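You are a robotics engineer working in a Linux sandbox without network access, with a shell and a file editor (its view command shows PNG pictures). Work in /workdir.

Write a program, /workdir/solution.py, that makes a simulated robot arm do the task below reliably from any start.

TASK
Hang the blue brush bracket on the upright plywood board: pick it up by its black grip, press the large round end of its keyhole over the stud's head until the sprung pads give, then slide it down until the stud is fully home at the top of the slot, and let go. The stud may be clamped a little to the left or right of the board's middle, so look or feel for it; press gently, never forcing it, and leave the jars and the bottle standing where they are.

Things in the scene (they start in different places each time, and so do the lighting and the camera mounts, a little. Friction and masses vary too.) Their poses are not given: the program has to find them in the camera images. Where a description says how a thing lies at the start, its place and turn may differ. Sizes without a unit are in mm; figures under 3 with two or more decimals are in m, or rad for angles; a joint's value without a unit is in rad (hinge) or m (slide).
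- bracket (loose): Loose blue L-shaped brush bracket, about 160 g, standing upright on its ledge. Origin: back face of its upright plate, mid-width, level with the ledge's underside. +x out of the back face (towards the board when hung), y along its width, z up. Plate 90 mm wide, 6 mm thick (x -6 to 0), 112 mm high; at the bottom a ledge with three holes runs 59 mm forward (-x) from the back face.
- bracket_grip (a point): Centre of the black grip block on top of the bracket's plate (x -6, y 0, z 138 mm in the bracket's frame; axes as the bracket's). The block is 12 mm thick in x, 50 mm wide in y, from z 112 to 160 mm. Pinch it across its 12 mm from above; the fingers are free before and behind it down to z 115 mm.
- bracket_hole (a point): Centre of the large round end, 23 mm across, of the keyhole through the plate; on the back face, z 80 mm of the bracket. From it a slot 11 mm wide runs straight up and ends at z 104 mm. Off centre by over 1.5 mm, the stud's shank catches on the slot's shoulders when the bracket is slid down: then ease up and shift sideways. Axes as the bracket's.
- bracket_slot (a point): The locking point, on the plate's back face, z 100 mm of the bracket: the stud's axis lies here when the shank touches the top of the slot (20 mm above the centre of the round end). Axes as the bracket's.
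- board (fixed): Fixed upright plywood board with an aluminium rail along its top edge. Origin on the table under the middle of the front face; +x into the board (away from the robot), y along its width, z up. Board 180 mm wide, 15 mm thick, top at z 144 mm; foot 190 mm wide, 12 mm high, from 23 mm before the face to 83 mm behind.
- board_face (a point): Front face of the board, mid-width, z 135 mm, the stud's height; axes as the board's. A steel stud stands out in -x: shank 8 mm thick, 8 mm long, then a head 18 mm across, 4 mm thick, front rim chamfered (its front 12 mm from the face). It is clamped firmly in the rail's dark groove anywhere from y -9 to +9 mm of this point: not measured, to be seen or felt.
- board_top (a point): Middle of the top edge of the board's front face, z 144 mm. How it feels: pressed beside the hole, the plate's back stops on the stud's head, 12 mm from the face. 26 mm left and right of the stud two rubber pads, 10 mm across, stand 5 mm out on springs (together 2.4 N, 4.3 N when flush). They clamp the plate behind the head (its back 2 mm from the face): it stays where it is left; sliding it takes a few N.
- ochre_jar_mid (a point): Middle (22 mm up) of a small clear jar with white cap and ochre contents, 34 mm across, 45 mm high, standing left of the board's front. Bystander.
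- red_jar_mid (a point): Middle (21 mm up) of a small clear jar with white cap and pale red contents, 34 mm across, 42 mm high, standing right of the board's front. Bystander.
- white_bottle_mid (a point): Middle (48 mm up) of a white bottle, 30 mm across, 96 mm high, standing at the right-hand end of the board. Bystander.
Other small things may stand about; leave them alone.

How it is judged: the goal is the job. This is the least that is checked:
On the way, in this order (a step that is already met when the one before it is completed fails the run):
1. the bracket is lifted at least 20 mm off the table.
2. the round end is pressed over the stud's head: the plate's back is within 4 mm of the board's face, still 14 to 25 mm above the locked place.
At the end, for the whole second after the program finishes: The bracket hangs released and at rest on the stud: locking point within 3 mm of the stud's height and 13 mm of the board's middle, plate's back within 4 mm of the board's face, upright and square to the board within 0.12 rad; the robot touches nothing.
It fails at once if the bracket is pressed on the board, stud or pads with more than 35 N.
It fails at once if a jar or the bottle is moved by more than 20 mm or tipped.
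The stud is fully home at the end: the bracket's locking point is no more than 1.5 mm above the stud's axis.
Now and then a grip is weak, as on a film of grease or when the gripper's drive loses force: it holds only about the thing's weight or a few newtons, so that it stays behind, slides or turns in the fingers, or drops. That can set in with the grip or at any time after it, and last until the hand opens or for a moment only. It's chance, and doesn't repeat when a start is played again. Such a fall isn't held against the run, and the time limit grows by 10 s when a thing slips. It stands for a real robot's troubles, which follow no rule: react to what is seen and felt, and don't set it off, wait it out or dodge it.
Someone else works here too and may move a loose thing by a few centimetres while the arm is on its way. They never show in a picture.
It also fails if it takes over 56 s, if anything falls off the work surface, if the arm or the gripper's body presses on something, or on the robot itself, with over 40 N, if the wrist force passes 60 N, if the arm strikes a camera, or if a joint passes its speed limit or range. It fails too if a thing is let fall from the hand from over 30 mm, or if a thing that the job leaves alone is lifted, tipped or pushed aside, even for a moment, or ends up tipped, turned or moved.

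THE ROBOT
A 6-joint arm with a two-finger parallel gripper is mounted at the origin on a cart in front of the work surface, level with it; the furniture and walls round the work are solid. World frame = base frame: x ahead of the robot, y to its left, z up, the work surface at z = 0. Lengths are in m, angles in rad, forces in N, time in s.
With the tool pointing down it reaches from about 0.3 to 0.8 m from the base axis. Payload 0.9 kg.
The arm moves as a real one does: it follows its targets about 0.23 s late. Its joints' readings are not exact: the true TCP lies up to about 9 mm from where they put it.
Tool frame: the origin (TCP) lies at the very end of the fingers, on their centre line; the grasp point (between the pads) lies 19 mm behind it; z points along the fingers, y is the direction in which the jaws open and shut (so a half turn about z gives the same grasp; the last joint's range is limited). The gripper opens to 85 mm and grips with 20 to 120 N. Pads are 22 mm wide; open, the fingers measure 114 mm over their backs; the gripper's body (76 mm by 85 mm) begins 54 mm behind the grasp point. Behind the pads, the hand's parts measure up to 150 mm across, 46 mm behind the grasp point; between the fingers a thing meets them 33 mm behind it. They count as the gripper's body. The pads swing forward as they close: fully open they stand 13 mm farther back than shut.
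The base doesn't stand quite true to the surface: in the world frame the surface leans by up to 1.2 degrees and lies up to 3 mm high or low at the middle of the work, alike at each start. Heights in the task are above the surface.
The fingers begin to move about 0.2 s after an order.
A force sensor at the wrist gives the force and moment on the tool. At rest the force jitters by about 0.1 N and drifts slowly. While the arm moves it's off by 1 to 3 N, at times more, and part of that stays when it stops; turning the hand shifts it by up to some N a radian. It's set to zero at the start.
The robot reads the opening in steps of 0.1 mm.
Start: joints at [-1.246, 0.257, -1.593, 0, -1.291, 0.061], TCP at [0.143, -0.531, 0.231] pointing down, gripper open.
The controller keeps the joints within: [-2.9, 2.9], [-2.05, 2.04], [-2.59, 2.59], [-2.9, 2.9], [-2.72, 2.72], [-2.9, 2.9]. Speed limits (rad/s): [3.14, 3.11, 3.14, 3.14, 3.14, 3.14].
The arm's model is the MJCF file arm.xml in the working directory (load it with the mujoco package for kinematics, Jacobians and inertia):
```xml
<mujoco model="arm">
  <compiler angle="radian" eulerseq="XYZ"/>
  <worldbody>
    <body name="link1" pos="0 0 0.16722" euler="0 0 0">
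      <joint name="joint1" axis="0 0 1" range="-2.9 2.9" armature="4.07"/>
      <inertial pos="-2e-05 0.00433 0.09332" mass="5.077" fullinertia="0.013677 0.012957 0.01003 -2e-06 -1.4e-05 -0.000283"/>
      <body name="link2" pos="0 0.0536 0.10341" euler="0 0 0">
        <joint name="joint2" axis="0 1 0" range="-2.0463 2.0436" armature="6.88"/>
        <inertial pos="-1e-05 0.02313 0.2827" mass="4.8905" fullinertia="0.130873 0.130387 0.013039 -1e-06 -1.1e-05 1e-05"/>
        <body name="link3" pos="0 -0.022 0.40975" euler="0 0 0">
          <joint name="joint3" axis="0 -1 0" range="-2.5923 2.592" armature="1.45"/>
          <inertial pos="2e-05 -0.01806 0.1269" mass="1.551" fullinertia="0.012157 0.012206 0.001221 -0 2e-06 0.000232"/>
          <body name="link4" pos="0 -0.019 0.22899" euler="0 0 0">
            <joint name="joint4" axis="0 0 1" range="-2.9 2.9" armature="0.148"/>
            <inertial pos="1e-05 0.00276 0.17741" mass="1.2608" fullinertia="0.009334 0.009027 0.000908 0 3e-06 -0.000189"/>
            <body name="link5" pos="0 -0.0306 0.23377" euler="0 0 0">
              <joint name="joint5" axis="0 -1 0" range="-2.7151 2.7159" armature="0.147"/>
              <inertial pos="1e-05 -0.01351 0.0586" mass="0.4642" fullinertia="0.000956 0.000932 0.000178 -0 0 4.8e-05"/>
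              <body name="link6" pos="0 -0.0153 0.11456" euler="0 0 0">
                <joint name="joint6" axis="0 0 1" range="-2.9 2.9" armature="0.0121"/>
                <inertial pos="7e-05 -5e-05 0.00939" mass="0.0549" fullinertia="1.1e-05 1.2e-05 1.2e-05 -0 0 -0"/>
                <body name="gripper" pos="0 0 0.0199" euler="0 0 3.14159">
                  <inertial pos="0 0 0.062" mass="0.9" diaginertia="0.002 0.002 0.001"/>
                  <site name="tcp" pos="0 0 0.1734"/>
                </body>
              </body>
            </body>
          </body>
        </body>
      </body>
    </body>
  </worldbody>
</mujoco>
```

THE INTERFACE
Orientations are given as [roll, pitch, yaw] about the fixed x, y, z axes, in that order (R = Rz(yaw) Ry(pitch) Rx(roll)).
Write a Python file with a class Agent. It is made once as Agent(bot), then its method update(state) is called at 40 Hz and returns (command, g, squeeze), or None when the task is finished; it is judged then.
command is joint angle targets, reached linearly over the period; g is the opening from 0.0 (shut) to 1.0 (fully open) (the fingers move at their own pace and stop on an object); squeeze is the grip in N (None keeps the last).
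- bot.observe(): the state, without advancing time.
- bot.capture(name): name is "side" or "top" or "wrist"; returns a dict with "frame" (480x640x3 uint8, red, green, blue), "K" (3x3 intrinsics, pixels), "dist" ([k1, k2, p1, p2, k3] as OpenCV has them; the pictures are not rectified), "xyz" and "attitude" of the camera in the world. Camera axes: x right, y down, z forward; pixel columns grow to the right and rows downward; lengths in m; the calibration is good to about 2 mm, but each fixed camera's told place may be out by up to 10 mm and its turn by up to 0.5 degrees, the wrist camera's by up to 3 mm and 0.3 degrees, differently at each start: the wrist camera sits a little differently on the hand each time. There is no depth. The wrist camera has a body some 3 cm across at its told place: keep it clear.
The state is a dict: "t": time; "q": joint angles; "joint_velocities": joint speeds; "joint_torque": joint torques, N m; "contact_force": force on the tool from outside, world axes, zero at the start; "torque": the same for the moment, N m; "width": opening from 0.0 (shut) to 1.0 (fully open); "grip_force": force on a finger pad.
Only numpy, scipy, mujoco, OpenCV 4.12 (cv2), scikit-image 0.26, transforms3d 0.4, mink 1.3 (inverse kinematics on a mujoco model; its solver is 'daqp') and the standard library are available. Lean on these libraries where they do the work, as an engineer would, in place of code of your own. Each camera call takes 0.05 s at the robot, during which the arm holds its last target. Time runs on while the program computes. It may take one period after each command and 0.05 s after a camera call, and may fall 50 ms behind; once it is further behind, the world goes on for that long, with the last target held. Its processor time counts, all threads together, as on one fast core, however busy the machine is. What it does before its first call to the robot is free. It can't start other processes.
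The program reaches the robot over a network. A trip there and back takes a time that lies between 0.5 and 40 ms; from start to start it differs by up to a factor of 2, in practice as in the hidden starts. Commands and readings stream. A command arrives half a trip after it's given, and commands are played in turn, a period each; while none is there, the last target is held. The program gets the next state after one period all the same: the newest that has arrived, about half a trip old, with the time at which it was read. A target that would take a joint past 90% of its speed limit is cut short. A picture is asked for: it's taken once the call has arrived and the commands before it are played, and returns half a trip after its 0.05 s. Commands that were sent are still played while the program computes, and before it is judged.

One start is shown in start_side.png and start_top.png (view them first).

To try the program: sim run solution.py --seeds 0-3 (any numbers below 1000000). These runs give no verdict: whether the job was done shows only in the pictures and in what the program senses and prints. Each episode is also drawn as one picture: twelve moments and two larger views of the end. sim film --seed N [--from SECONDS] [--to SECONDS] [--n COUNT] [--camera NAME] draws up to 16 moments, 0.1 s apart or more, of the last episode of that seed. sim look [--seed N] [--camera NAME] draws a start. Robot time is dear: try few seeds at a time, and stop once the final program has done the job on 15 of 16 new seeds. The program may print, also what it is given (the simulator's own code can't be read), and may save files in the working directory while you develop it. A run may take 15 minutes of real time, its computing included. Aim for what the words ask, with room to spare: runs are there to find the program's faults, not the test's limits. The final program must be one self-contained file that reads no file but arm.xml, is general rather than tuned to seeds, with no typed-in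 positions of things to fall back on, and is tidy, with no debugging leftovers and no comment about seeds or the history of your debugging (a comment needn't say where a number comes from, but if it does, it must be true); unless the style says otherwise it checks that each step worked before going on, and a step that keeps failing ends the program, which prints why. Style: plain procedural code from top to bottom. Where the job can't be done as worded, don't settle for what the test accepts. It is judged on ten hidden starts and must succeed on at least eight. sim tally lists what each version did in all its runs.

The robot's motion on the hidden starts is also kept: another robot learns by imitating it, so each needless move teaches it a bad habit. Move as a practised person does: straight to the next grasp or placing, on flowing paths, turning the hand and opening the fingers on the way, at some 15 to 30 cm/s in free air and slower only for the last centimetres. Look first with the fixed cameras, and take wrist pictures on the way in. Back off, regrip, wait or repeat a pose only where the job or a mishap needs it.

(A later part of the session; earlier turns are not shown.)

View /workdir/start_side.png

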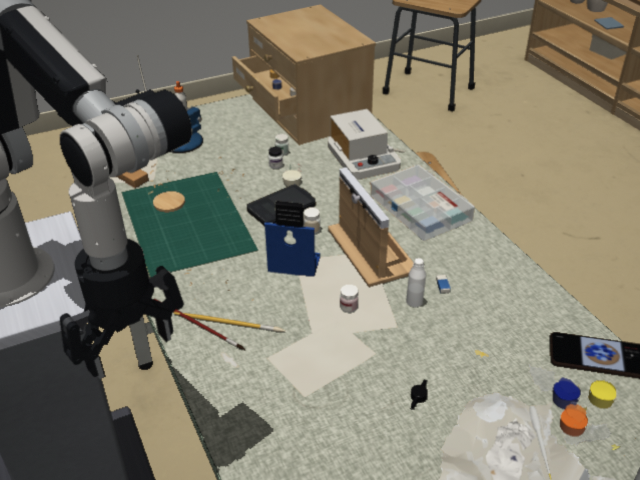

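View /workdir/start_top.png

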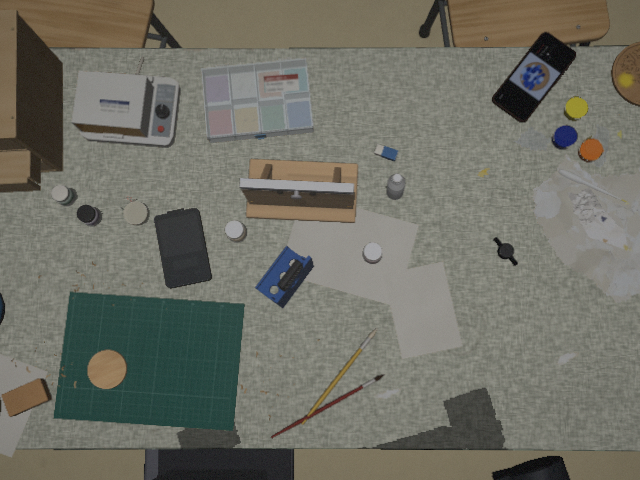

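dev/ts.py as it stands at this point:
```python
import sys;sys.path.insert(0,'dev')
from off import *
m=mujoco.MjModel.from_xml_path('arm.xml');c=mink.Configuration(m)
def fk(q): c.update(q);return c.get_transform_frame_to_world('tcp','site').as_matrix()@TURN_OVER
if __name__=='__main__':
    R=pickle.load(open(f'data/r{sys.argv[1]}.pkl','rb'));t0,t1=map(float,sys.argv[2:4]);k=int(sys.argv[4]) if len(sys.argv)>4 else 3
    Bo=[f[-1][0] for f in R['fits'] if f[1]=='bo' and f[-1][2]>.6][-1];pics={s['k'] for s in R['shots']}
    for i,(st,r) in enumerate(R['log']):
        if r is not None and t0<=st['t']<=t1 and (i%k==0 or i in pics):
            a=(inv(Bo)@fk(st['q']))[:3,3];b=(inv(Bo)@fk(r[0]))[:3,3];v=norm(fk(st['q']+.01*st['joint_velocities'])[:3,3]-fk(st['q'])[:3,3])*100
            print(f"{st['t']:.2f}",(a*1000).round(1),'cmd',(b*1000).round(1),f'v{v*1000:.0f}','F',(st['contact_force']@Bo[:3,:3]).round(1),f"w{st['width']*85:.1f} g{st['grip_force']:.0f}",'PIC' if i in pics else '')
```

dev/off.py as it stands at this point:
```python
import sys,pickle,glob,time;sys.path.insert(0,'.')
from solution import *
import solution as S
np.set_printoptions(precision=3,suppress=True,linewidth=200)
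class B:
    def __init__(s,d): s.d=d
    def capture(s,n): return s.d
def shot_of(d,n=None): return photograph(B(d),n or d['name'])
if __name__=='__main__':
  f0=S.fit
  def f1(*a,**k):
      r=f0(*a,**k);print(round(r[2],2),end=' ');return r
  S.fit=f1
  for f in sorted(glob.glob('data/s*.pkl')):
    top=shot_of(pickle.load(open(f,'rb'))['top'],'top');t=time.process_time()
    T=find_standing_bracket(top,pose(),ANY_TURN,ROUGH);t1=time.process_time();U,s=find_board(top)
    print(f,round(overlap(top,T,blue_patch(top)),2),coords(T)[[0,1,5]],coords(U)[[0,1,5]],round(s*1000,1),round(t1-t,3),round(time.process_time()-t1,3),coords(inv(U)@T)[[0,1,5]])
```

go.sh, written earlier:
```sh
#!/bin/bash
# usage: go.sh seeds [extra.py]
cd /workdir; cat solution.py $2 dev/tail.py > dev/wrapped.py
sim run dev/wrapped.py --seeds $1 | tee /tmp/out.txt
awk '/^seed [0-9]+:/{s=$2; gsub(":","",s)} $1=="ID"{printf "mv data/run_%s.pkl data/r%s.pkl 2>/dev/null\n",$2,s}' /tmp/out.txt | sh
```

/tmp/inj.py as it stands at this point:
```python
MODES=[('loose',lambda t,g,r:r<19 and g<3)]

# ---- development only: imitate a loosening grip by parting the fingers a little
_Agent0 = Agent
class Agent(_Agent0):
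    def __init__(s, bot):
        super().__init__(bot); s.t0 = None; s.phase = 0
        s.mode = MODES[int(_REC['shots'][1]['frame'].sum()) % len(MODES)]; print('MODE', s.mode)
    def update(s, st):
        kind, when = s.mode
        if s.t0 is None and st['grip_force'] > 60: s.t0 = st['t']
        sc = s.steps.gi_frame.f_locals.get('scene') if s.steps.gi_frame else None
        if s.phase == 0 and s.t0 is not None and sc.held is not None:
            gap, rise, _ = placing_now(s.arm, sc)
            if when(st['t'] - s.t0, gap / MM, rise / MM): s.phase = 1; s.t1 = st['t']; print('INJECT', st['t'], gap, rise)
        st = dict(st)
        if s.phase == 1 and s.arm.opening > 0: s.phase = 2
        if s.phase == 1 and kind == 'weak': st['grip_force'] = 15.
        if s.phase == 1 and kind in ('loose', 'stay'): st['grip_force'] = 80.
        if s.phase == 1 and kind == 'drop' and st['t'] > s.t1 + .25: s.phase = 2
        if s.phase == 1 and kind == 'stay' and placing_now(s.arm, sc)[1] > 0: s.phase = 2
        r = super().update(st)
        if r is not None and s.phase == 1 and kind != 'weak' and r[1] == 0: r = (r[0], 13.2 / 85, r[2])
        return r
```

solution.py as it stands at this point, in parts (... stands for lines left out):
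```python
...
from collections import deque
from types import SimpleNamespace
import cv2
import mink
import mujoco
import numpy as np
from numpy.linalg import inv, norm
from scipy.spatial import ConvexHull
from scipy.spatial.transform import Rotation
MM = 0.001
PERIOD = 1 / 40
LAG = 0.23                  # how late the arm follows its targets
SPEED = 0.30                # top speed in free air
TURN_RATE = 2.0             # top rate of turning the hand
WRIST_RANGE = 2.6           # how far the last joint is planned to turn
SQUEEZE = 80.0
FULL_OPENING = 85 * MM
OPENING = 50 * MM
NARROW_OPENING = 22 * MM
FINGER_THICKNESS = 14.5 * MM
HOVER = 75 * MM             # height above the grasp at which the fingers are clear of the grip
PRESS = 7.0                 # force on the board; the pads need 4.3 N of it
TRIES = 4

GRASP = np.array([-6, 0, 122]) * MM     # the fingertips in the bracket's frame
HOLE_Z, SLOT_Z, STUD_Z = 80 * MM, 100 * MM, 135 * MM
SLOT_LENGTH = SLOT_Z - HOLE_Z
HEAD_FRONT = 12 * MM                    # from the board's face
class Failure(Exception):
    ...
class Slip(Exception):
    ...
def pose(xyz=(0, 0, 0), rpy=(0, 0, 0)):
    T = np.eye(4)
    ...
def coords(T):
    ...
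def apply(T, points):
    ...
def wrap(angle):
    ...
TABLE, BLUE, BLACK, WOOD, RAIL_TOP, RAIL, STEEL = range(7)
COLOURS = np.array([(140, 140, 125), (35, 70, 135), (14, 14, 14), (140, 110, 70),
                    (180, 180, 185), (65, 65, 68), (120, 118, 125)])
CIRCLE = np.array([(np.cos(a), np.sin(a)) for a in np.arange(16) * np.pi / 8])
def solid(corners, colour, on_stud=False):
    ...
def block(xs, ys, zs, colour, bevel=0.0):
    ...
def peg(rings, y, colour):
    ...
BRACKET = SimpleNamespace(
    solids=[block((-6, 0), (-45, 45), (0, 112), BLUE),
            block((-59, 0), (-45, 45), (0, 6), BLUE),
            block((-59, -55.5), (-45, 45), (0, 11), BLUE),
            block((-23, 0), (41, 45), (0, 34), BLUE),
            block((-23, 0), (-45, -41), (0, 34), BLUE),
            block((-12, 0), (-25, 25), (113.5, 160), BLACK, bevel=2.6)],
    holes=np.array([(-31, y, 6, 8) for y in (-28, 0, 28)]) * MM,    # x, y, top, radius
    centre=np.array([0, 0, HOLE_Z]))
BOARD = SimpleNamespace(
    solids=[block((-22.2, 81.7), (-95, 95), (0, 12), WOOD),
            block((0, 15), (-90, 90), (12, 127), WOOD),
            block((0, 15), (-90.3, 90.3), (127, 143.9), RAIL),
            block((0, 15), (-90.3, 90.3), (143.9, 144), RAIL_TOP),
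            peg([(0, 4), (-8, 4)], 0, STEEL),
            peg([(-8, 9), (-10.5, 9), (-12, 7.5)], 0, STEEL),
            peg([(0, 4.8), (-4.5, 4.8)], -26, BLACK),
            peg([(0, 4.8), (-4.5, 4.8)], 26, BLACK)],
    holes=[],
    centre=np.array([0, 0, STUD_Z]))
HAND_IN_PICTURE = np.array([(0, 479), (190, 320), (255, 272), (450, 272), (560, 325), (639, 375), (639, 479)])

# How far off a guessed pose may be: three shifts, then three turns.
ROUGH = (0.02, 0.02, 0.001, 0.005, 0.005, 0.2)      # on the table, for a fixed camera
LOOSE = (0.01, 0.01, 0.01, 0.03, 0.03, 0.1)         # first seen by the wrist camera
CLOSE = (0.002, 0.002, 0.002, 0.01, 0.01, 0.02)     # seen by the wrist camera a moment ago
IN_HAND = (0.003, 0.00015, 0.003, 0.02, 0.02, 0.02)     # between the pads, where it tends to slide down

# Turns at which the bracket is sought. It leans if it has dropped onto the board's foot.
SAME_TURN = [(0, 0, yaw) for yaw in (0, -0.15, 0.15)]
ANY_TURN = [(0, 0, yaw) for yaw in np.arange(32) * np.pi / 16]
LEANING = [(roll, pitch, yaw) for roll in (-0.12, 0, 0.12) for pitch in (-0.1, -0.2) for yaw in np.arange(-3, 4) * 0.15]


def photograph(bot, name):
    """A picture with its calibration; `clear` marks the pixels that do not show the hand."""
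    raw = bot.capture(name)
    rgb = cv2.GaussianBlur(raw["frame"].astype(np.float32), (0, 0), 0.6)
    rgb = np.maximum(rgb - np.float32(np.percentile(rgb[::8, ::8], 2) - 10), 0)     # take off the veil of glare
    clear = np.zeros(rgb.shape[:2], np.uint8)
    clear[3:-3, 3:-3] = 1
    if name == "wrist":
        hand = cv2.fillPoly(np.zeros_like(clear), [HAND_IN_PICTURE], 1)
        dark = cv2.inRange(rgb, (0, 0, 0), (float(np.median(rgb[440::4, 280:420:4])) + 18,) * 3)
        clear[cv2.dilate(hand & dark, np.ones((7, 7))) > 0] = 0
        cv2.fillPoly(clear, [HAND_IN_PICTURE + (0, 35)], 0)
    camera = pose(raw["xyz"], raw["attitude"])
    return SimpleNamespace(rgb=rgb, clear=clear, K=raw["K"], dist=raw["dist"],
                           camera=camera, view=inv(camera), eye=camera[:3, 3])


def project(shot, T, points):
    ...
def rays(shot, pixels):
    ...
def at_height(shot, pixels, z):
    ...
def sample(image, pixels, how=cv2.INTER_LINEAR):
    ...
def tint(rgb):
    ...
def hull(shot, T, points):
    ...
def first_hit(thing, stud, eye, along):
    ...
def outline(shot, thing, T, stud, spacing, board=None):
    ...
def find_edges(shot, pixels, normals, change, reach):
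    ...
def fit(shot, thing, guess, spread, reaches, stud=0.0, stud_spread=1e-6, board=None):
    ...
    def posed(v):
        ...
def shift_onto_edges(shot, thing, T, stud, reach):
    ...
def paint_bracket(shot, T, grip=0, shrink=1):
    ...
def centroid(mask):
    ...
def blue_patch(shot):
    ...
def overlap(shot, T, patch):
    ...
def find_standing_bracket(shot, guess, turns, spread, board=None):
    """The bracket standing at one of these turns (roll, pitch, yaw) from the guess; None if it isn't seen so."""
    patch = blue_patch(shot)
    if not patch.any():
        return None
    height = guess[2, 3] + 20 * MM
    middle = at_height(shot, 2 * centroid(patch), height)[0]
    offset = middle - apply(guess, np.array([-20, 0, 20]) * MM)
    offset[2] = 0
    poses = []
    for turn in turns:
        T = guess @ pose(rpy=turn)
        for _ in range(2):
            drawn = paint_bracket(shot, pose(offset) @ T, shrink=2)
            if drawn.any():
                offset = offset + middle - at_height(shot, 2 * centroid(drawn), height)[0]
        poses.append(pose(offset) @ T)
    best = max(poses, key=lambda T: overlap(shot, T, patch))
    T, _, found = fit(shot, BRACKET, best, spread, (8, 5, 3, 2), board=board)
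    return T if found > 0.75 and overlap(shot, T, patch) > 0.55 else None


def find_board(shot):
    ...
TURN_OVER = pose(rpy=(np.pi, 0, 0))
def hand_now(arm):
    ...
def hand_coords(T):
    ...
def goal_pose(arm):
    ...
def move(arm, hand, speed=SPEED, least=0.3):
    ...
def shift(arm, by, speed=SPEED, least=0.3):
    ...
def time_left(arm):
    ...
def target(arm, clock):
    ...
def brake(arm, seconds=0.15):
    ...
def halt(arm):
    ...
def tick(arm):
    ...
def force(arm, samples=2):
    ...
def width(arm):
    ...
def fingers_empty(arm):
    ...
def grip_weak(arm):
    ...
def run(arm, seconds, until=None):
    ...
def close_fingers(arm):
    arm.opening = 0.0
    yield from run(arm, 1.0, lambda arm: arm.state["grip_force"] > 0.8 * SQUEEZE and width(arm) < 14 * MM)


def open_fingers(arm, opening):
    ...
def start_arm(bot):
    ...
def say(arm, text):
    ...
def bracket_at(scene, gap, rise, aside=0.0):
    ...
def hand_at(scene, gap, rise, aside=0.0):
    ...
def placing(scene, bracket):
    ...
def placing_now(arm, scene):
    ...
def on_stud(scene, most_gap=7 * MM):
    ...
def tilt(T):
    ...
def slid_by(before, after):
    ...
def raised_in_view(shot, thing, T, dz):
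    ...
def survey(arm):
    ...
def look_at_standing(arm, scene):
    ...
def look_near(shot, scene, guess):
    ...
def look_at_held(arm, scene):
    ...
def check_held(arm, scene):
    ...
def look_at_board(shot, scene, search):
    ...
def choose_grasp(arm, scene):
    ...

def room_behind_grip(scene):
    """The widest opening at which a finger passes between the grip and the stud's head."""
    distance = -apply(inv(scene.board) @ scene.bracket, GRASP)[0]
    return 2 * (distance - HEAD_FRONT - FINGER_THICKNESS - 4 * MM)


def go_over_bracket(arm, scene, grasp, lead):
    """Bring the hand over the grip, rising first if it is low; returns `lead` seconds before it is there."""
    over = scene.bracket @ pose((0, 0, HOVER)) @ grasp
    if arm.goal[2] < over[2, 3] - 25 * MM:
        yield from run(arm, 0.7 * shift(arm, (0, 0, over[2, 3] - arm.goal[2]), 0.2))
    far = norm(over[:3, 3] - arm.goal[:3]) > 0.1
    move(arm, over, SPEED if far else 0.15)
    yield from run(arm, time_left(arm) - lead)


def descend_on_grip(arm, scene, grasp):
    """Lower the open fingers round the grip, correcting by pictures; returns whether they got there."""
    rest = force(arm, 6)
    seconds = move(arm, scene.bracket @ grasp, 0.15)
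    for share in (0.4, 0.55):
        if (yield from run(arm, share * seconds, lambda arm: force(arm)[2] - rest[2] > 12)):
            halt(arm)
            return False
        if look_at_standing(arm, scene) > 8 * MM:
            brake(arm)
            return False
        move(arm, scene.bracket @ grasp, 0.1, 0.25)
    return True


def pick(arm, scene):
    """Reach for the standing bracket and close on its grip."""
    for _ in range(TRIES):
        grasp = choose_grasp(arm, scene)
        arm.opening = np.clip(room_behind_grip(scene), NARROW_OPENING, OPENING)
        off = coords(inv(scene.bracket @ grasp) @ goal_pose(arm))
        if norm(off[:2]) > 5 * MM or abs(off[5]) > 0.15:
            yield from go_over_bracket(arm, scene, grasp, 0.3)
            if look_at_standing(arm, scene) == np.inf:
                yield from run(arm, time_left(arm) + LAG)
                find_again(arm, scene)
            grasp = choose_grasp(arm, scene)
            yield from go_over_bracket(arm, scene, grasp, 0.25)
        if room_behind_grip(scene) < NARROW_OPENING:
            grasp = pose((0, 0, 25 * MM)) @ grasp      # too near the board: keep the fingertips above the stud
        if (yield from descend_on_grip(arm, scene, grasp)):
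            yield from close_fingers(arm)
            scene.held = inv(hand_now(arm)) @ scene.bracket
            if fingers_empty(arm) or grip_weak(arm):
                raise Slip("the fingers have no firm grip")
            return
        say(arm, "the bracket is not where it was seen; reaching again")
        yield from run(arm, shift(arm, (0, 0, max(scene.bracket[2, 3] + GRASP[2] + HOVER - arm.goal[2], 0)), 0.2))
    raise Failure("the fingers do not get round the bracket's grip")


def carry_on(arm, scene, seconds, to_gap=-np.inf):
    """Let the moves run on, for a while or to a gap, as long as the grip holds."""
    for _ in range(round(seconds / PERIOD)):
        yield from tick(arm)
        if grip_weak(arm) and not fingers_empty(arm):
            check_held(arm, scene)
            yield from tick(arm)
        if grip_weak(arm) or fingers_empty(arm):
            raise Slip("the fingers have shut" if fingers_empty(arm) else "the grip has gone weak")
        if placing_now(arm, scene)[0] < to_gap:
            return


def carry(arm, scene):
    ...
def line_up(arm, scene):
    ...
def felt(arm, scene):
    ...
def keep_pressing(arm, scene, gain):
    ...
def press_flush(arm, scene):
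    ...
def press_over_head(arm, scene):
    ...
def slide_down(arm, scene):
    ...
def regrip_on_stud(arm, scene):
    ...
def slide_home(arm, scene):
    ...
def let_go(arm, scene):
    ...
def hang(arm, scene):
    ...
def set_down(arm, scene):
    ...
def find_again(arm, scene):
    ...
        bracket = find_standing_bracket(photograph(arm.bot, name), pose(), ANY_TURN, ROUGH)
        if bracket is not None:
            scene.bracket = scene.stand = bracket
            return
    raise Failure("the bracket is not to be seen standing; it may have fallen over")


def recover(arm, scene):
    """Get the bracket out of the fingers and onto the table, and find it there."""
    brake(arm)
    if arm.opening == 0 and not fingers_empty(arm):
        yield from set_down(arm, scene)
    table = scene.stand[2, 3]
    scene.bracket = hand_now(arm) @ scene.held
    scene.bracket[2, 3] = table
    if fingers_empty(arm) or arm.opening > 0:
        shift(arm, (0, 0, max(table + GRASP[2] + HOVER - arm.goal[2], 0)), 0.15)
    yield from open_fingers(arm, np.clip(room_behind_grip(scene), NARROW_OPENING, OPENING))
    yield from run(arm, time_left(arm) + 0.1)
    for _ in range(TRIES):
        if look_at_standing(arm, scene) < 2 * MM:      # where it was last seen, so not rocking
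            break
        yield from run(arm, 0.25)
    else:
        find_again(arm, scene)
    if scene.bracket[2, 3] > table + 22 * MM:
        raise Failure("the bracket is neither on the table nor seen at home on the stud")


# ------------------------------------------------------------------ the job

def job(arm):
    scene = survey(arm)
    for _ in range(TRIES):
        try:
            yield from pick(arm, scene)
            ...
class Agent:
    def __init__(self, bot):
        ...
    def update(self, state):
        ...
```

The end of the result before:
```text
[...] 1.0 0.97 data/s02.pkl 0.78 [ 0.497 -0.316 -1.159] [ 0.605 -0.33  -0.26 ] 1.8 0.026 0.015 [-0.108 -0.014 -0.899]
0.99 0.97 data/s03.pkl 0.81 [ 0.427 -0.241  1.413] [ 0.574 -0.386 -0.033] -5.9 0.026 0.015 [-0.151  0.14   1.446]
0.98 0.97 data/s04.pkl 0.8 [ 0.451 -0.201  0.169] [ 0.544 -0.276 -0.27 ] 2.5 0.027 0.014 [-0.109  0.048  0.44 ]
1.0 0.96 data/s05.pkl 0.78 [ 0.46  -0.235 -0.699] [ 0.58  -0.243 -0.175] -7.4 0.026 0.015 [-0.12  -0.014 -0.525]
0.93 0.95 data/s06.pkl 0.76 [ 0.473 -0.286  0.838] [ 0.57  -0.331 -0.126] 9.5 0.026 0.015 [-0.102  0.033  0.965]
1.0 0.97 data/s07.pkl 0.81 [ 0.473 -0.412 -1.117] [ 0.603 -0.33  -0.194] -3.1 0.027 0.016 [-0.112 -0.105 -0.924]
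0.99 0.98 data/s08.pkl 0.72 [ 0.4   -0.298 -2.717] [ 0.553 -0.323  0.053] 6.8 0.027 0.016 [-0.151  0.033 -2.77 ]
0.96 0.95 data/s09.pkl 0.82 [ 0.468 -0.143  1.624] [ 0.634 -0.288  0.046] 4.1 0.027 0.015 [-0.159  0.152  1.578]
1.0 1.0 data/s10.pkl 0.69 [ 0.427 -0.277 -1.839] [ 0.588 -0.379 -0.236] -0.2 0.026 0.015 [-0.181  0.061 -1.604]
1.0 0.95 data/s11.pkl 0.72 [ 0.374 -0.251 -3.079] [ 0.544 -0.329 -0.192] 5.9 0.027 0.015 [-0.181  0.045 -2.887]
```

```bash
cd /workdir; sed -i 's/found > 0.75 and overlap(shot, T, patch) > 0.55/found > 0.75 and overlap(shot, T, patch) > 0.45/' solution.py; python dev/ts.py 9 2.0 5.6 4 | cut -c1-75,100-; python dev/ts.py 2 1.6 4.4 4| cut -c1-75,100-
inj(){ (echo "MODES=[$2]"; cat dev/inject.py) > /tmp/inj.py; dev/go.sh $1 /tmp/inj.py; }
inj 5 "('drop',lambda t,g,r:t>1.0)"; inj 6 "('loose',lambda t,g,r:r<19 and g<3)"
```

```text
2.02 [-254.2   33.4  205.7] cmd [-208.9   83.6  199.5] v269 F [0.1 0.6 1.3]
2.12 [-237.9   53.6  203.3] cmd [-194.4   99.   198.3] v252 F [-0.5  4.4 -1
2.23 [-221.7   71.8  201.4] cmd [-181.7  112.4  197.2] v235 F [0.5 3.4 1. ]
2.33 [-206.5   88.2  200.2] cmd [-171.   123.7  196.4] v214 F [-0.1  2.8 -0
2.42 [-193.   102.8  199.1] cmd [-162.4  132.8  195.7] v185 F [-0.4  3.  -0
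2.45 [-190.   106.2  198.8] cmd [-160.8  134.6  195.6] v179 F [-0.2  3.8  0
2.59 [-175.2  122.1  197.5] cmd [-158.5  139.1  195.2] v116 F [-0.6  2.7 -0
2.69 [-168.   128.9  196.7] cmd [-159.3  142.6  190.7] v88 F [-0.9  2.7  0.
2.79 [-163.1  134.3  195.4] cmd [-160.1  143.9  180.7] v68 F [-0.5  3.4  0.
2.89 [-159.1  137.8  193.3] cmd [-160.   144.   166.8] v62 F [-0.5  4.2  1.
3.05 [-159.5  141.8  180.5] cmd [-160.2  143.9  151.5] v87 F [-1.6  2.2  0.
3.15 [-159.5  142.7  170.7] cmd [-160.4  143.8  137.4] v110 F [-1.5  3.6 -0
3.25 [-159.7  143.1  158.6] cmd [-160.3  143.9  127.4] v127 F [-1.1  3.1 -0
3.35 [-160.1  143.4  146.1] cmd [-160.3  143.9  122.4] v117 F [-1.6  2.4  1
3.38 [-160.2  143.5  143.2] cmd [-160.3  143.9  122.4] v114 F [-1.6  2.7  0
3.52 [-160.5  143.8  130.8] cmd [-160.3  143.8  126.4] v60 F [-1.9  2.8 -0.
3.62 [-160.6  143.9  127.1] cmd [-160.2  143.5  140.2] v12 F [-1.3  3.2 -0.
3.72 [-160.8  143.9  127.1] cmd [-160.   143.1  159.3] v26 F [-0.9  2.4 -0.
3.82 [-163.   144.4  133.4] cmd [-159.9  142.7  178.4] v122 F [-1.3  3.1 -1
3.92 [-161.2  143.5  149. ] cmd [-159.7  142.3  192.2] v172 F [-1.6  2.3 -0
4.02 [-160.2  142.8  165.4] cmd [-159.7  142.2  197.1] v152 F [-1.   3.8 -0
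4.04 [-160.1  142.7  169.1] cmd [-160.1  142.1  197.1] v144 F [-1.5  3.5 -0
4.18 [-159.7  142.1  185.3] cmd [-165.   140.   196.5] v79 F [-1.2  3.8  0.
4.28 [-160.4  142.2  190.8] cmd [-175.5  135.6  191.2] v38 F [-1.4  3.2  0.
4.38 [-162.2  141.   194.2] cmd [-180.6  133.4  180.7] v55 F [-0.4  3.7  0.
4.48 [-169.7  138.3  191.8] cmd [-180.5  133.5  166.8] v92 F [-1.5  4.   0.
4.65 [-177.1  134.6  180.4] cmd [-180.5  133.5  151.4] v63 F [-1.3  3.2 -0.
4.75 [-178.   133.6  172.5] cmd [-180.5  133.5  137.3] v105 F [-0.9  2.4  0
4.85 [-179.   133.4  160. ] cmd [-180.5  133.6  127.2] v138 F [-1.3  3.  -0
4.95 [-179.8  133.5  146.7] cmd [-180.4  133.6  122.2] v124 F [-1.4  3.2 -0
4.97 [-180.   133.5  143.7] cmd [-180.4  133.6  121.9] v118 F [-1.6  2.4 -0
5.12 [-180.5  133.7  130.8] cmd [-180.3  133.8  122.1] v61 F [-1.6  3.4 -0.
5.22 [-180.4  133.7  126.4] cmd [-180.   134.1  122.6] v28 F [-1.1  3.1 -0.
5.32 [-180.2  133.7  124.5] cmd [-180.   134.1  122.6] v12 F [-1.1  2.7 -0.
5.42 [-180.1  133.6  123.7] cmd [-180.   134.1  122.6] v6 F [-0.8  3.  -0.3
5.52 [-180.1  133.7  123.2] cmd [-180.   134.1  122.6] v9 F [-1.4  5.   3.5
1.62 [-215.4 -129.4  207.5] cmd [-165.3  -74.3  199.8] v285 F [-0.  -1.7 -1
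1.73 [-196.4 -109.1  205.3] cmd [-149.7  -57.6  198. ] v272 F [-0.2 -2.3 -1
1.82 [-178.6  -89.8  203.2] cmd [-136.2  -43.2  196.4] v255 F [ 0.2 -0.7 -1
1.93 [-162.3  -72.   201.2] cmd [-125.1  -31.2  195.1] v230 F [-2.8 -2.3  0
2.00 [-151.2  -59.9  199.8] cmd [-118.3  -24.   194.2] v208 F [-3.  -0.4 -0
2.09 [-139.3  -46.9  198.3] cmd [-116.4  -21.8  193.8] v171 F [-0.5 -0.9 -0
2.19 [-129.8  -36.2  196.9] cmd [-109.8  -13.8  188.3] v124 F [-1.9 -0.4  0
2.29 [-122.3  -27.4  195.3] cmd [-106.2   -8.8  177.8] v116 F [-0.8 -1.  -0
2.39 [-115.7  -19.6  190.9] cmd [-105.8   -8.1  164.9] v107 F [-2.1 -1.3  0
2.44 [-113.   -16.5  187.5] cmd [-105.8   -8.   158.3] v103 F [-2.4 -1.6 -0
2.56 [-107.   -12.3  178.6] cmd [-105.8   -8.1  156.2] v96 F [-1.1 -1.4  0.
2.66 [-106.1  -10.3  169.6] cmd [-105.7   -8.3  169.2] v83 F [-2.4 -1.3 -0.
2.76 [-106.4   -9.2  164.9] cmd [-105.4   -8.5  187.2] v5 F [-1.2 -0.7 -0.9
2.86 [-107.5   -8.5  166.2] cmd [-105.3   -8.6  193.5] v54 F [-2.3 -1.2 -1.
2.88 [-107.8   -8.3  167.8] cmd [-105.1   -8.7  193.6] v76 F [-2.8 -0.9 -1.
3.02 [-105.9   -8.7  181.9] cmd [-101.1  -10.2  193.1] v87 F [-1.2 -1.9  0.
3.12 [-104.6   -9.   188.1] cmd [-92.6 -13.4 187.9] v49 F [-1.9 -1.4  0.1] 
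3.23 [-100.8  -10.2  192.4] cmd [-88.5 -14.9 177.5] v65 F [-1.6 -1.8  0.6] 
3.33 [-96.2 -11.7 190.3] cmd [-88.5 -15.  163.5] v70 F [-1.1 -1.8  0.9] w50
3.49 [-91.1 -13.1 176. ] cmd [-88.4 -14.9 147.2] v80 F [-2.2 -1.7  0.1] w50
3.59 [-87.5 -14.  168.4] cmd [-88.3 -14.8 132.2] v99 F [-0.8 -1.8  1.1] w50
3.69 [-86.8 -14.  156.1] cmd [-88.3 -14.9 122.1] v140 F [-1.5 -2.1  1. ] w5
3.79 [-87.5 -14.6 142.4] cmd [-88.3 -14.9 117.1] v130 F [-2.1 -1.5  0.2] w5
3.82 [-87.7 -14.7 139.3] cmd [-88.4 -14.9 116.8] v123 F [-2.  -1.1  0.5] w5
3.96 [-88.3 -14.8 126. ] cmd [-88.5 -14.8 117.2] v64 F [-1.4 -1.3 -0.3] w50
4.06 [-88.3 -14.9 121.6] cmd [-88.6 -14.8 117.9] v28 F [-0.7 -1.4 -0.7] w50
4.16 [-88.3 -15.  119.8] cmd [-88.7 -14.8 118.1] v12 F [-2.2 -1.7  0.2] w42
4.26 [-88.4 -15.  119.1] cmd [-88.7 -14.8 118.1] v4 F [-1.3 -1.5  0.3] w28.
4.36 [-88.5 -14.9 118.7] cmd [-88.7 -14.8 118.1] v5 F [-2.2 -0.3  0.9] w13.
seed 5: ran (8.79 s, 0.29 s of it while the program computed)
  peaks (forces smoothed over 0.04 s; joint_speed as a share of its limit): {'wrist_N': 9.94, 'joint_speed': 0.41}
  printed:
    MODE ('drop', <function <lambda> at 0x7f632036b420>)
      3.6 s     .pick -> None fk [115.  -34.8  -3.1] held [   -5.5    -0.    122.8     1.1    -0.2 -1571.6]
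    INJECT 4.6083 0.10779603416627158 0.028974958517289484
      4.7 s     .carry -> None fk [104.8  29.6  -5.9] held [   -6.1    -0.5   122.8     3.1     2.5 -1570.3]
      4.9 s  the grip has gone weak; picking it up afresh
      5.3 s     .set_down -> None fk [ 57.7 -23.1   1.1] held [   -5.6     0.3   168.1    -1.5    -3.1 -1577.1]
      7.2 s  giving up: the bracket is not to be seen standing; it may have fallen over
    ID 4269 found 1br1.00 1bo0.96 2br0.99 3br1.00 4br1.00 5br0.90 6br0.91 6bo0.93 7br0.91 8br0.52 8br0.96 8bo0.95 9br0.19 9br0.36 9br0.09 10br0.20 10br0.37 10br0.23 11br0.18 11br0.36 11br0.16 12br0.20 12br0.36 12br0.21 13br0.17 13br0.37 13br0.18 14br0.31 15br0.20
seed 5 drawn, picture: /workdir/pics/film_35_5.png
1 run
seed 6: ran (10.67 s)
  peaks (forces smoothed over 0.04 s; joint_speed as a share of its limit): {'wrist_N': 16.8, 'joint_speed': 0.5}
  printed:
    MODE ('loose', <function <lambda> at 0x7f846935b420>)
      3.4 s     .pick -> None fk [ 99.6 -31.   30. ] held [   -6.     -0.3   122.9     1.     -0.7 -1572.3]
      4.8 s     .carry -> None fk [88.5 30.1  3. ] held [   -5.9    -0.3   122.9     2.4     2.3 -1572.5]
      6.8 s     .press_flush -> True fk [ 0.9 19.6  0.4] held [   -6.     -0.2   122.8     3.4     1.8 -1575.1] F [-6.   1.5  1.5]
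    INJECT 7.0 0.0008787423688615144 0.01896246999547324
      8.1 s     .slide_down -> True fk [-0.6 -0.7 -0.4] held [   -6.     -0.2   122.8     3.4     1.8 -1575.1] F [-11.    0.9  11.1]
      9.4 s  the bracket hangs, seen 3.2 mm from the face and -1.8 mm from home
    ID 55431 found 1br0.93 1bo0.96 2br1.00 3br1.00 4br1.00 5br0.94 5bo0.93 6br0.94 6bo0.94 7br0.95 7bo0.97 8br0.99 9br0.95
seed 6 drawn, picture: /workdir/pics/film_36_6.png
1 run
```

```bash
cd /workdir; sim film --seed 5 --from 4.5 --to 6.0 --n 16; python dev/ts.py 5 4.4 6 2
```

```text
picture: /workdir/pics/part_0_5.png
4.43 [-126.4  -10.8  180.2] cmd [-115.7  -12.1  182.7] v25 F [ 2.9  1.  -0.8] w11.0 g79 
4.48 [-125.6  -10.4  181.5] cmd [-107.   -12.1  182.1] v44 F [ 1.2  1.2 -2.2] w11.0 g79 
4.53 [-123.6  -10.4  183.5] cmd [-97.3 -12.2 181.5] v69 F [-0.1 -0.1 -1.2] w11.0 g79 
4.58 [-120.1  -10.8  185.1] cmd [-87.4 -12.2 180.8] v86 F [ 1.8  0.5 -0.7] w11.0 g79 
4.63 [-115.3  -11.6  185.9] cmd [-78.2 -12.3 180.1] v108 F [ 2.   0.9 -1.9] w11.0 g79 
4.68 [-109.4  -12.5  185.9] cmd [-70.5 -12.3 179.6] v130 F [ 1.3  0.2 -2.1] w11.0 g79 PIC
4.80 [-93.5 -13.4 184.5] cmd [-64.2 -12.2 179.1] v124 F [ 0.8  0.2 -2.8] w11.0 g79 
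4.83 [-90.6 -13.5 184.1] cmd [-61.8 -12.1 178.9] v114 F [ 0.5  0.6 -2.9] w11.6 g35 PIC
4.92 [-80.4 -13.5 183.3] cmd [-60.1 -11.5 178.8] v103 F [ 1.   0.7 -0.9] w13.2 g0 PIC
5.03 [-71.  -12.9 181.7] cmd [-58.3  -7.9 178.5] v64 F [ 1.6  1.1 -0.2] w13.2 g0 
5.08 [-68.2 -12.7 181. ] cmd [-58.5  -3.1 177.4] v55 F [1.2 1.  0. ] w13.2 g0 
5.13 [-65.7 -11.7 180.3] cmd [-59.8   0.3 175.7] v55 F [ 2.1 -0.3  0.4] w13.2 g0 
5.18 [-64.   -9.6 179.5] cmd [-60.1   0.8 173.6] v63 F [ 2.2 -0.5  0.7] w13.2 g0 
5.23 [-63.3  -7.1 178.7] cmd [-60.1   0.9 171.8] v49 F [ 1.3  0.1 -0.3] w8.5 g0 
5.28 [-61.6  -5.  178.5] cmd [-62.6  -6.  179.6] v56 F [ 1.6  0.1 -0.2] w1.3 g0 
5.33 [-60.1  -3.4 178.5] cmd [-62.6  -6.1 182.6] v30 F [ 2.2  0.8 -0.7] w0.0 g0 
5.38 [-59.9  -2.9 178.5] cmd [-62.5  -6.1 186.7] v3 F [ 1.6  0.5 -0.3] w0.0 g0 
5.43 [-59.9  -2.9 178.5] cmd [-62.4  -6.2 190.8] v2 F [ 1.9 -0.2 -0.1] w0.0 g0 
5.48 [-60.9  -2.8 178.5] cmd [-62.4  -6.2 193.8] v37 F [ 1.9 -0.1 -0.6] w1.5 g0 
5.53 [-62.5  -3.  179. ] cmd [-62.4  -6.2 194.9] v34 F [ 1.5  0.4 -1.2] w8.3 g0 
5.58 [-63.   -3.6 180.9] cmd [-62.4  -6.2 194.9] v54 F [ 2.1  0.5 -1.1] w15.8 g0 
5.63 [-62.9  -4.4 183.8] cmd [-62.4  -6.2 194.9] v63 F [ 0.9 -0.3 -0.3] w23.1 g0 
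5.68 [-62.6  -5.2 186.8] cmd [-62.4  -6.2 194.9] v57 F [ 1.8 -0.2  0.3] w30.6 g0 
5.73 [-62.4  -5.5 189.2] cmd [-62.4  -6.2 194.9] v42 F [1.8 0.8 0.7] w38.0 g0 
5.76 [-62.3  -5.7 190.1] cmd [-62.4  -6.2 194.9] v36 F [1.3 0.3 0.2] w41.8 g0 PIC
5.91 [-62.4  -6.1 193.2] cmd [-62.4  -6.2 194.9] v10 F [1.1 0.4 0.3] w50.0 g0 
5.96 [-62.4  -6.2 193.6] cmd [-62.4  -6.2 194.9] v8 F [1.3 0.6 0.3] w50.0 g0
```

View /workdir/pics/part_0_5.png

View /workdir/pics/film_35_5.png

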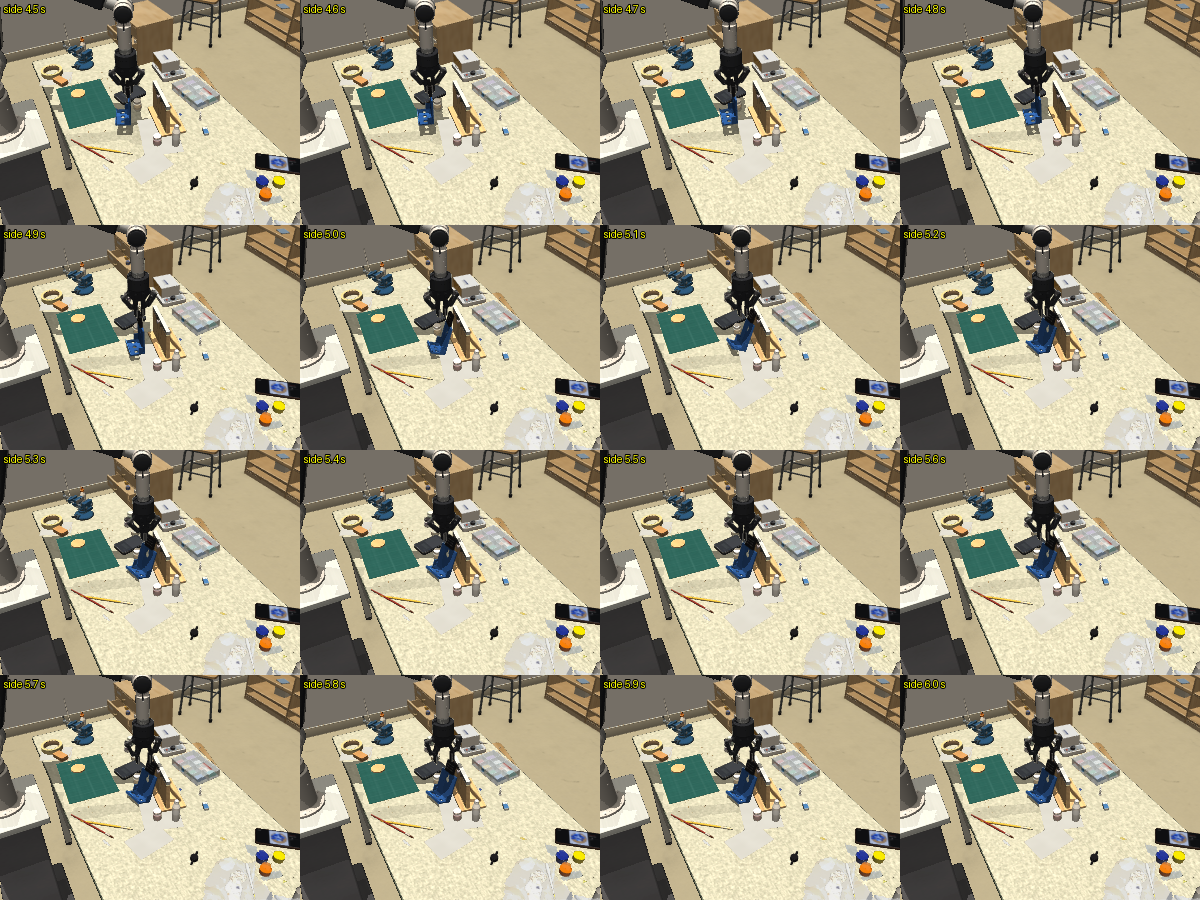

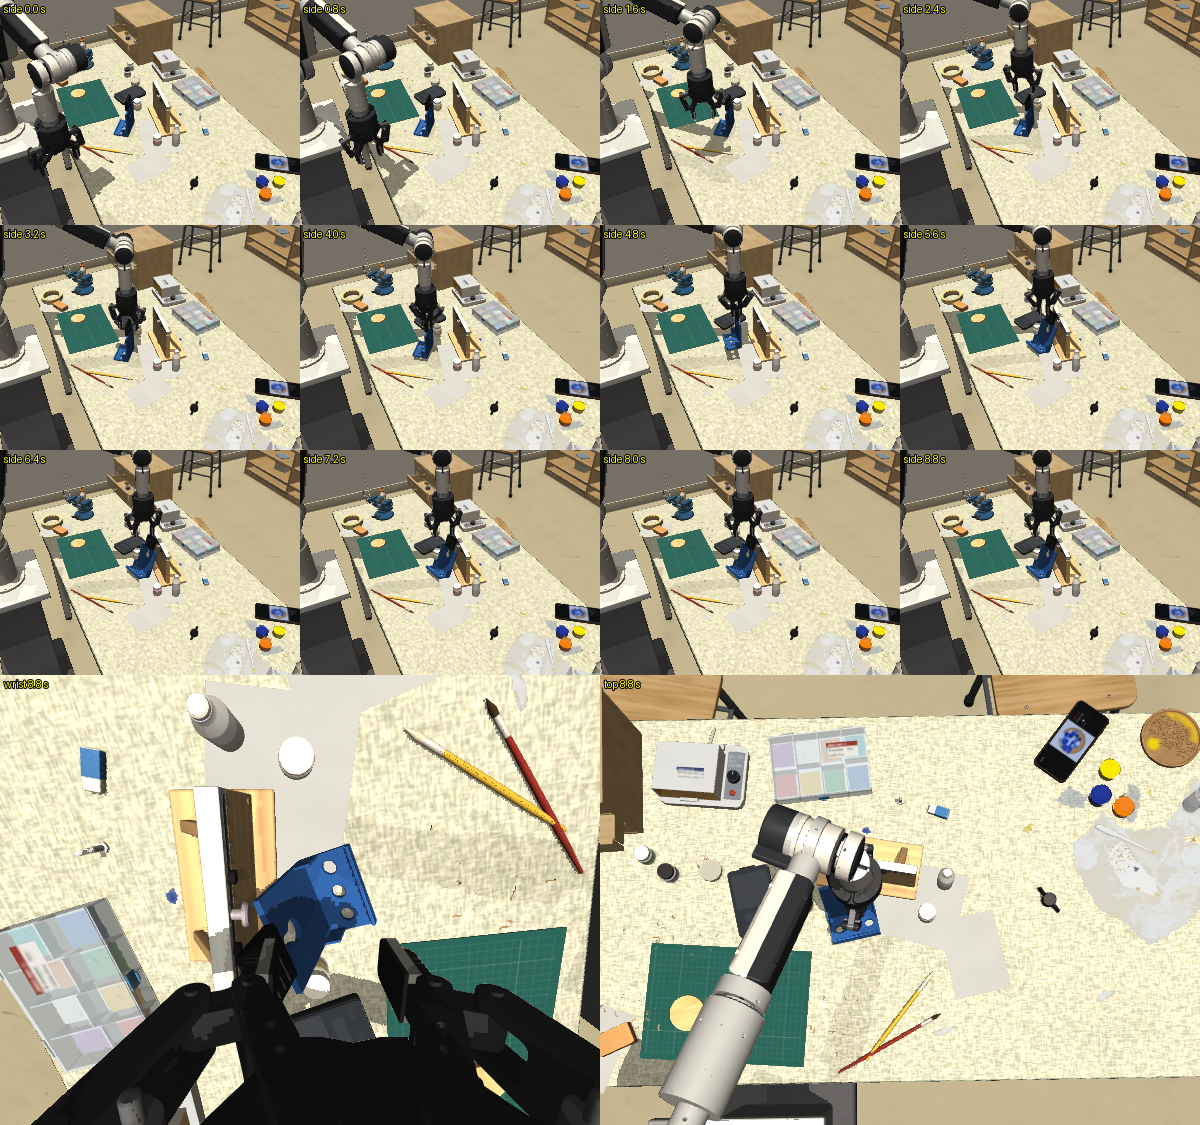

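```bash
cd /workdir; python - <<'E'
s=open('solution.py').read()
a=s.index("# Turns at which the bracket");b=s.index("def photograph")
s=s[:a]+'''# Turns at which the bracket is sought. After a drop it may lean forward on the board's foot, or back on its face.
SAME_TURN = [(0, 0, yaw) for yaw in (0, -0.15, 0.15)]
ANY_TURN = [(0, 0, yaw) for yaw in np.arange(32) * np.pi / 16]
LEANING = [(0, pitch, yaw) for pitch in (-0.2, 0.25, 0.4, 0.55, 0.7, 0.85) for yaw in np.arange(-5, 6) * 0.15]


'''+s[b:]
s=s.replace("OPENING = 50 * MM\n","").replace("FULL_NARROW","FULL_OPENING = 85 * MM\nNARROW") if False else s.replace("\nOPENING = 50 * MM\n","\n")
s=s.replace("NARROW_OPENING, OPENING)","NARROW_OPENING, FULL_OPENING)")
a=s.index("def descend_on_grip");b=s.index("def carry_on")
s=s[:a]+'''def between_fingers(arm, scene):
    """Whether the open fingers, at their goal, pass on either side of the grip."""
    ends = apply(inv(goal_pose(arm)) @ scene.bracket, GRASP + np.array([(0, -25, 20), (0, 25, 20)]) * MM)
    return abs(ends[:, 1]).max() < arm.opening / 2 - 7 * MM


def descend_on_grip(arm, scene, grasp):
    """Lower the open fingers round the grip, following it by pictures; returns whether they got there."""
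    rest = force(arm, 6)
    seconds = 0.45 * move(arm, scene.bracket @ grasp, 0.15)
    for look in range(TRIES):
        if (yield from run(arm, seconds, lambda arm: force(arm)[2] - rest[2] > 12)):
            break
        off = look_at_standing(arm, scene)
        if off == np.inf or not between_fingers(arm, scene):
            break
        move(arm, scene.bracket @ grasp, 0.1, 0.25)
        if look > 0 and off < 6 * MM:
            return True
        seconds = time_left(arm)
    halt(arm)
    return False


def pick(arm, scene):
    """Reach for the standing bracket and close on its grip."""
    for _ in range(TRIES):
        grasp = choose_grasp(arm, scene)
        arm.opening = opening_for(scene)
        off = coords(inv(scene.bracket @ grasp) @ goal_pose(arm))
        if norm(off[:2]) > 5 * MM or norm(off[3:]) > 0.15:
            yield from go_over_bracket(arm, scene, grasp, 0.3)
            if look_at_standing(arm, scene) == np.inf:
                yield from run(arm, time_left(arm) + LAG)
                find_again(arm, scene)
            grasp = choose_grasp(arm, scene)
            arm.opening = opening_for(scene)
            yield from go_over_bracket(arm, scene, grasp, 0.25)
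        if room_behind_grip(scene) < NARROW_OPENING:
            grasp = pose((0, 0, 25 * MM)) @ grasp      # too near the board: keep the fingertips above the stud
        if (yield from descend_on_grip(arm, scene, grasp)):
            yield from close_fingers(arm)
            scene.held = inv(hand_now(arm)) @ scene.bracket
            if fingers_empty(arm) or grip_weak(arm):
                raise Slip("the fingers have no firm grip")
            return
        say(arm, "the bracket is not where it was seen; reaching again")
        yield from run(arm, rise_clear(arm, scene))
    raise Failure("the fingers do not get round the bracket's grip")


'''+s[b:]
a=s.index("def go_over_bracket");b=s.index("def between_fingers")
s=s[:a]+'''def opening_for(scene):
    """As wide as there is room for, since someone may yet move the bracket."""
    return np.clip(room_behind_grip(scene), NARROW_OPENING, FULL_OPENING)


def rise_clear(arm, scene):
    """Start a move straight up until the fingers are above a standing bracket; returns how long it takes."""
    return shift(arm, (0, 0, max(scene.stand[2, 3] + GRASP[2] + HOVER - arm.goal[2], 0)), 0.2)


def go_over_bracket(arm, scene, grasp, lead):
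    """Bring the hand over the grip, rising first if it is low; returns `lead` seconds before it is there."""
    over = scene.bracket @ pose((0, 0, HOVER)) @ grasp
    if arm.goal[2] < over[2, 3] - 25 * MM:
        yield from run(arm, 0.7 * rise_clear(arm, scene))
    move(arm, over, SPEED if norm(over[:3, 3] - arm.goal[:3]) > 0.1 else 0.15)
    yield from run(arm, time_left(arm) - lead)


'''+s[b:]
s=s.replace("yield from run(arm, 1.0, lambda arm: arm.state[\"grip_force\"]","yield from run(arm, 1.2, lambda arm: arm.state[\"grip_force\"]")
a=s.index("def recover");b=s.index("# ------------------------------------------------------------------ the job")
s=s[:a]+'''def wait_for_rest(arm, scene):
    """Find the loose bracket once it has stopped rocking."""
    for _ in range(TRIES):
        if look_at_standing(arm, scene) < 2 * MM:
            return
        yield from run(arm, 0.25)
    find_again(arm, scene)


def stand_up(arm, scene):
    """Right a bracket that leans back, by pushing the raised lip of its ledge down with shut fingers."""
    push = pose(np.array([-54, 0, 9]) * MM, (0, -0.5, 0)) @ pose(rpy=coords(choose_grasp(arm, scene))[3:])
    start = scene.bracket @ push
    upright = pose(scene.bracket[:3, 3], (0, 0, coords(scene.bracket)[5]))
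    arm.opening = 0.0
    yield from run(arm, move(arm, pose((0, 0, arm.goal[2] - start[2, 3])) @ start, 0.2))
    yield from run(arm, 0.3)
    rest = force(arm, 6)
    for hand, speed, lead in ((pose((0, 0, 12 * MM)) @ start, 0.15, 0.1), (upright @ push, 0.04, -2 * LAG)):
        if (yield from run(arm, move(arm, hand, speed) - lead, lambda arm: norm(force(arm) - rest) > 10)):
            break
    halt(arm)
    scene.bracket = upright
    yield from run(arm, rise_clear(arm, scene))
    arm.opening = opening_for(scene)
    yield from go_over_bracket(arm, scene, choose_grasp(arm, scene), -LAG)


def recover(arm, scene):
    """Get the bracket out of the fingers and standing on the table, and find it there."""
    brake(arm)
    if arm.opening == 0 and not fingers_empty(arm):
        yield from set_down(arm, scene)
    table = scene.stand[2, 3]
    scene.bracket = hand_now(arm) @ scene.held
    scene.bracket[2, 3] = table
    if fingers_empty(arm) or arm.opening > 0:
        yield from run(arm, 0.5 * rise_clear(arm, scene))
    yield from open_fingers(arm, min(opening_for(scene), 40 * MM))
    yield from run(arm, time_left(arm) + 0.1)
    for _ in range(TRIES):
        yield from wait_for_rest(arm, scene)
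        if scene.bracket[2, 3] > table + 22 * MM:
            raise Failure("the bracket is neither on the table nor seen at home on the stud")
        lean = coords(scene.bracket)[4]
        if lean < 0.12:
            return
        if lean > 1.0:
            break
        say(arm, "the bracket leans back; standing it up")
        yield from run(arm, rise_clear(arm, scene))
        yield from stand_up(arm, scene)
    raise Failure("the bracket has fallen over and cannot be stood up")


'''+s[b:]
open('solution.py','w').write(s)
E
grep -n "OPENING" solution.py | head -30
cat > /tmp/t.py <<'E'
import sys;sys.path.insert(0,'dev')
from off import *
R=pickle.load(open('data/r5.pkl','rb'))
g=[f for f in R['fits'] if f[0]==8 and f[1]=='br'][-1][-1][0];B=[f for f in R['fits'] if f[1]=='bo'][-1][-1][0]
up=pose([*g[:2,3],B[2,3]],(0,0,coords(g)[5]))
for i in (9,10,12):
    t=time.process_time();T=find_standing_bracket(shot_of(R['shots'][i]),up,LEANING,LOOSE,B);print(None if T is None else coords(inv(B)@T),time.process_time()-t)
E
python /tmp/t.py
inj(){ (echo "MODES=[$2]"; cat dev/inject.py) > /tmp/inj.py; dev/go.sh $1 /tmp/inj.py; }
inj 5 "('drop',lambda t,g,r:t>1.0)"
```

```text
28:FULL_OPENING = 85 * MM
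29:NARROW_OPENING = 22 * MM
450:    yield arm.solution.q.copy(), arm.opening / FULL_OPENING, SQUEEZE
459:    return arm.state["width"] * FULL_OPENING
494:                          clock=0.0, moves=[], opening=FULL_OPENING, forces=deque(maxlen=8))
659:    return np.clip(room_behind_grip(scene), NARROW_OPENING, FULL_OPENING)
714:        if room_behind_grip(scene) < NARROW_OPENING:
840:    yield from open_fingers(arm, NARROW_OPENING + 8 * MM)
879:    yield from open_fingers(arm, NARROW_OPENING + 12 * MM)
915:            yield from open_fingers(arm, NARROW_OPENING + 12 * MM)
[-0.065  0.022 -0.001  0.005  0.368  0.385] 0.14929550300000005
[-0.064  0.022 -0.001  0.007  0.364  0.386] 0.05087544900000007
[-0.065  0.022 -0.002  0.005  0.373  0.386] 0.051258662000000066
seed 5: ran (15.3 s)
  peaks (forces smoothed over 0.04 s; joint_speed as a share of its limit): {'wrist_N': 21.8, 'joint_speed': 0.42}
  printed:
    MODE ('drop', <function <lambda> at 0x7fac43b677e0>)
      3.9 s     .pick -> None fk [115.  -34.6  -3.1] held [   -5.7     0.    122.3     0.8     0.  -1571.3]
    INJECT 4.8583 0.10779683538926069 0.029644242025895162
      4.9 s     .carry -> None fk [104.7  30.   -6. ] held [   -6.1    -0.3   122.3     3.      1.2 -1570.6]
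      5.2 s  the grip has gone weak; picking it up afresh
      5.5 s     .set_down -> None fk [ 57.1 -22.9   1.4] held [   -6.1    -0.    168.      2.4    -1.  -1569.5]
      6.5 s     .recover -> None fk [56.9 -7.   1.1] held [   -6.1    -0.    168.      2.4    -1.  -1569.5]
      8.3 s     .pick -> None fk [ 56.5 -35.2  15.6] held [   -5.8    -0.3   122.5     0.8    -1.  -1571. ]
      9.4 s     .carry -> None fk [62.4 29.1  5.8] held [   -6.1    -0.4   122.5     4.3     3.1 -1567.9]
     11.4 s     .press_flush -> True fk [ 0.9 19.8  0. ] held [   -6.1    -0.4   122.5     4.4     3.7 -1567.4] F [-6.3  0.2  3.4]
     12.7 s     .slide_down -> True fk [ 0.8 -0.6 -0.1] held [   -6.1    -0.4   122.5     4.4     3.7 -1567.4] F [-13.3   0.1  16.5]
     14.0 s  the bracket hangs, seen 3.2 mm from the face and -0.5 mm from home
    ID 4269 found 1br1.00 1bo0.96 2br0.99 3br1.00 4br1.00 5br0.89 6br0.91 6bo0.94 7br0.91 8br0.51 8br0.95 8bo0.95 9br0.23 9br1.00 10br1.00 11br1.00 12br1.00 13br1.00 14br0.91 14bo0.90 15br0.91 15bo0.94 16br0.91 16bo0.95 17br1.00 18br0.98
seed 5 drawn, picture: /workdir/pics/film_37_5.png
1 run
```

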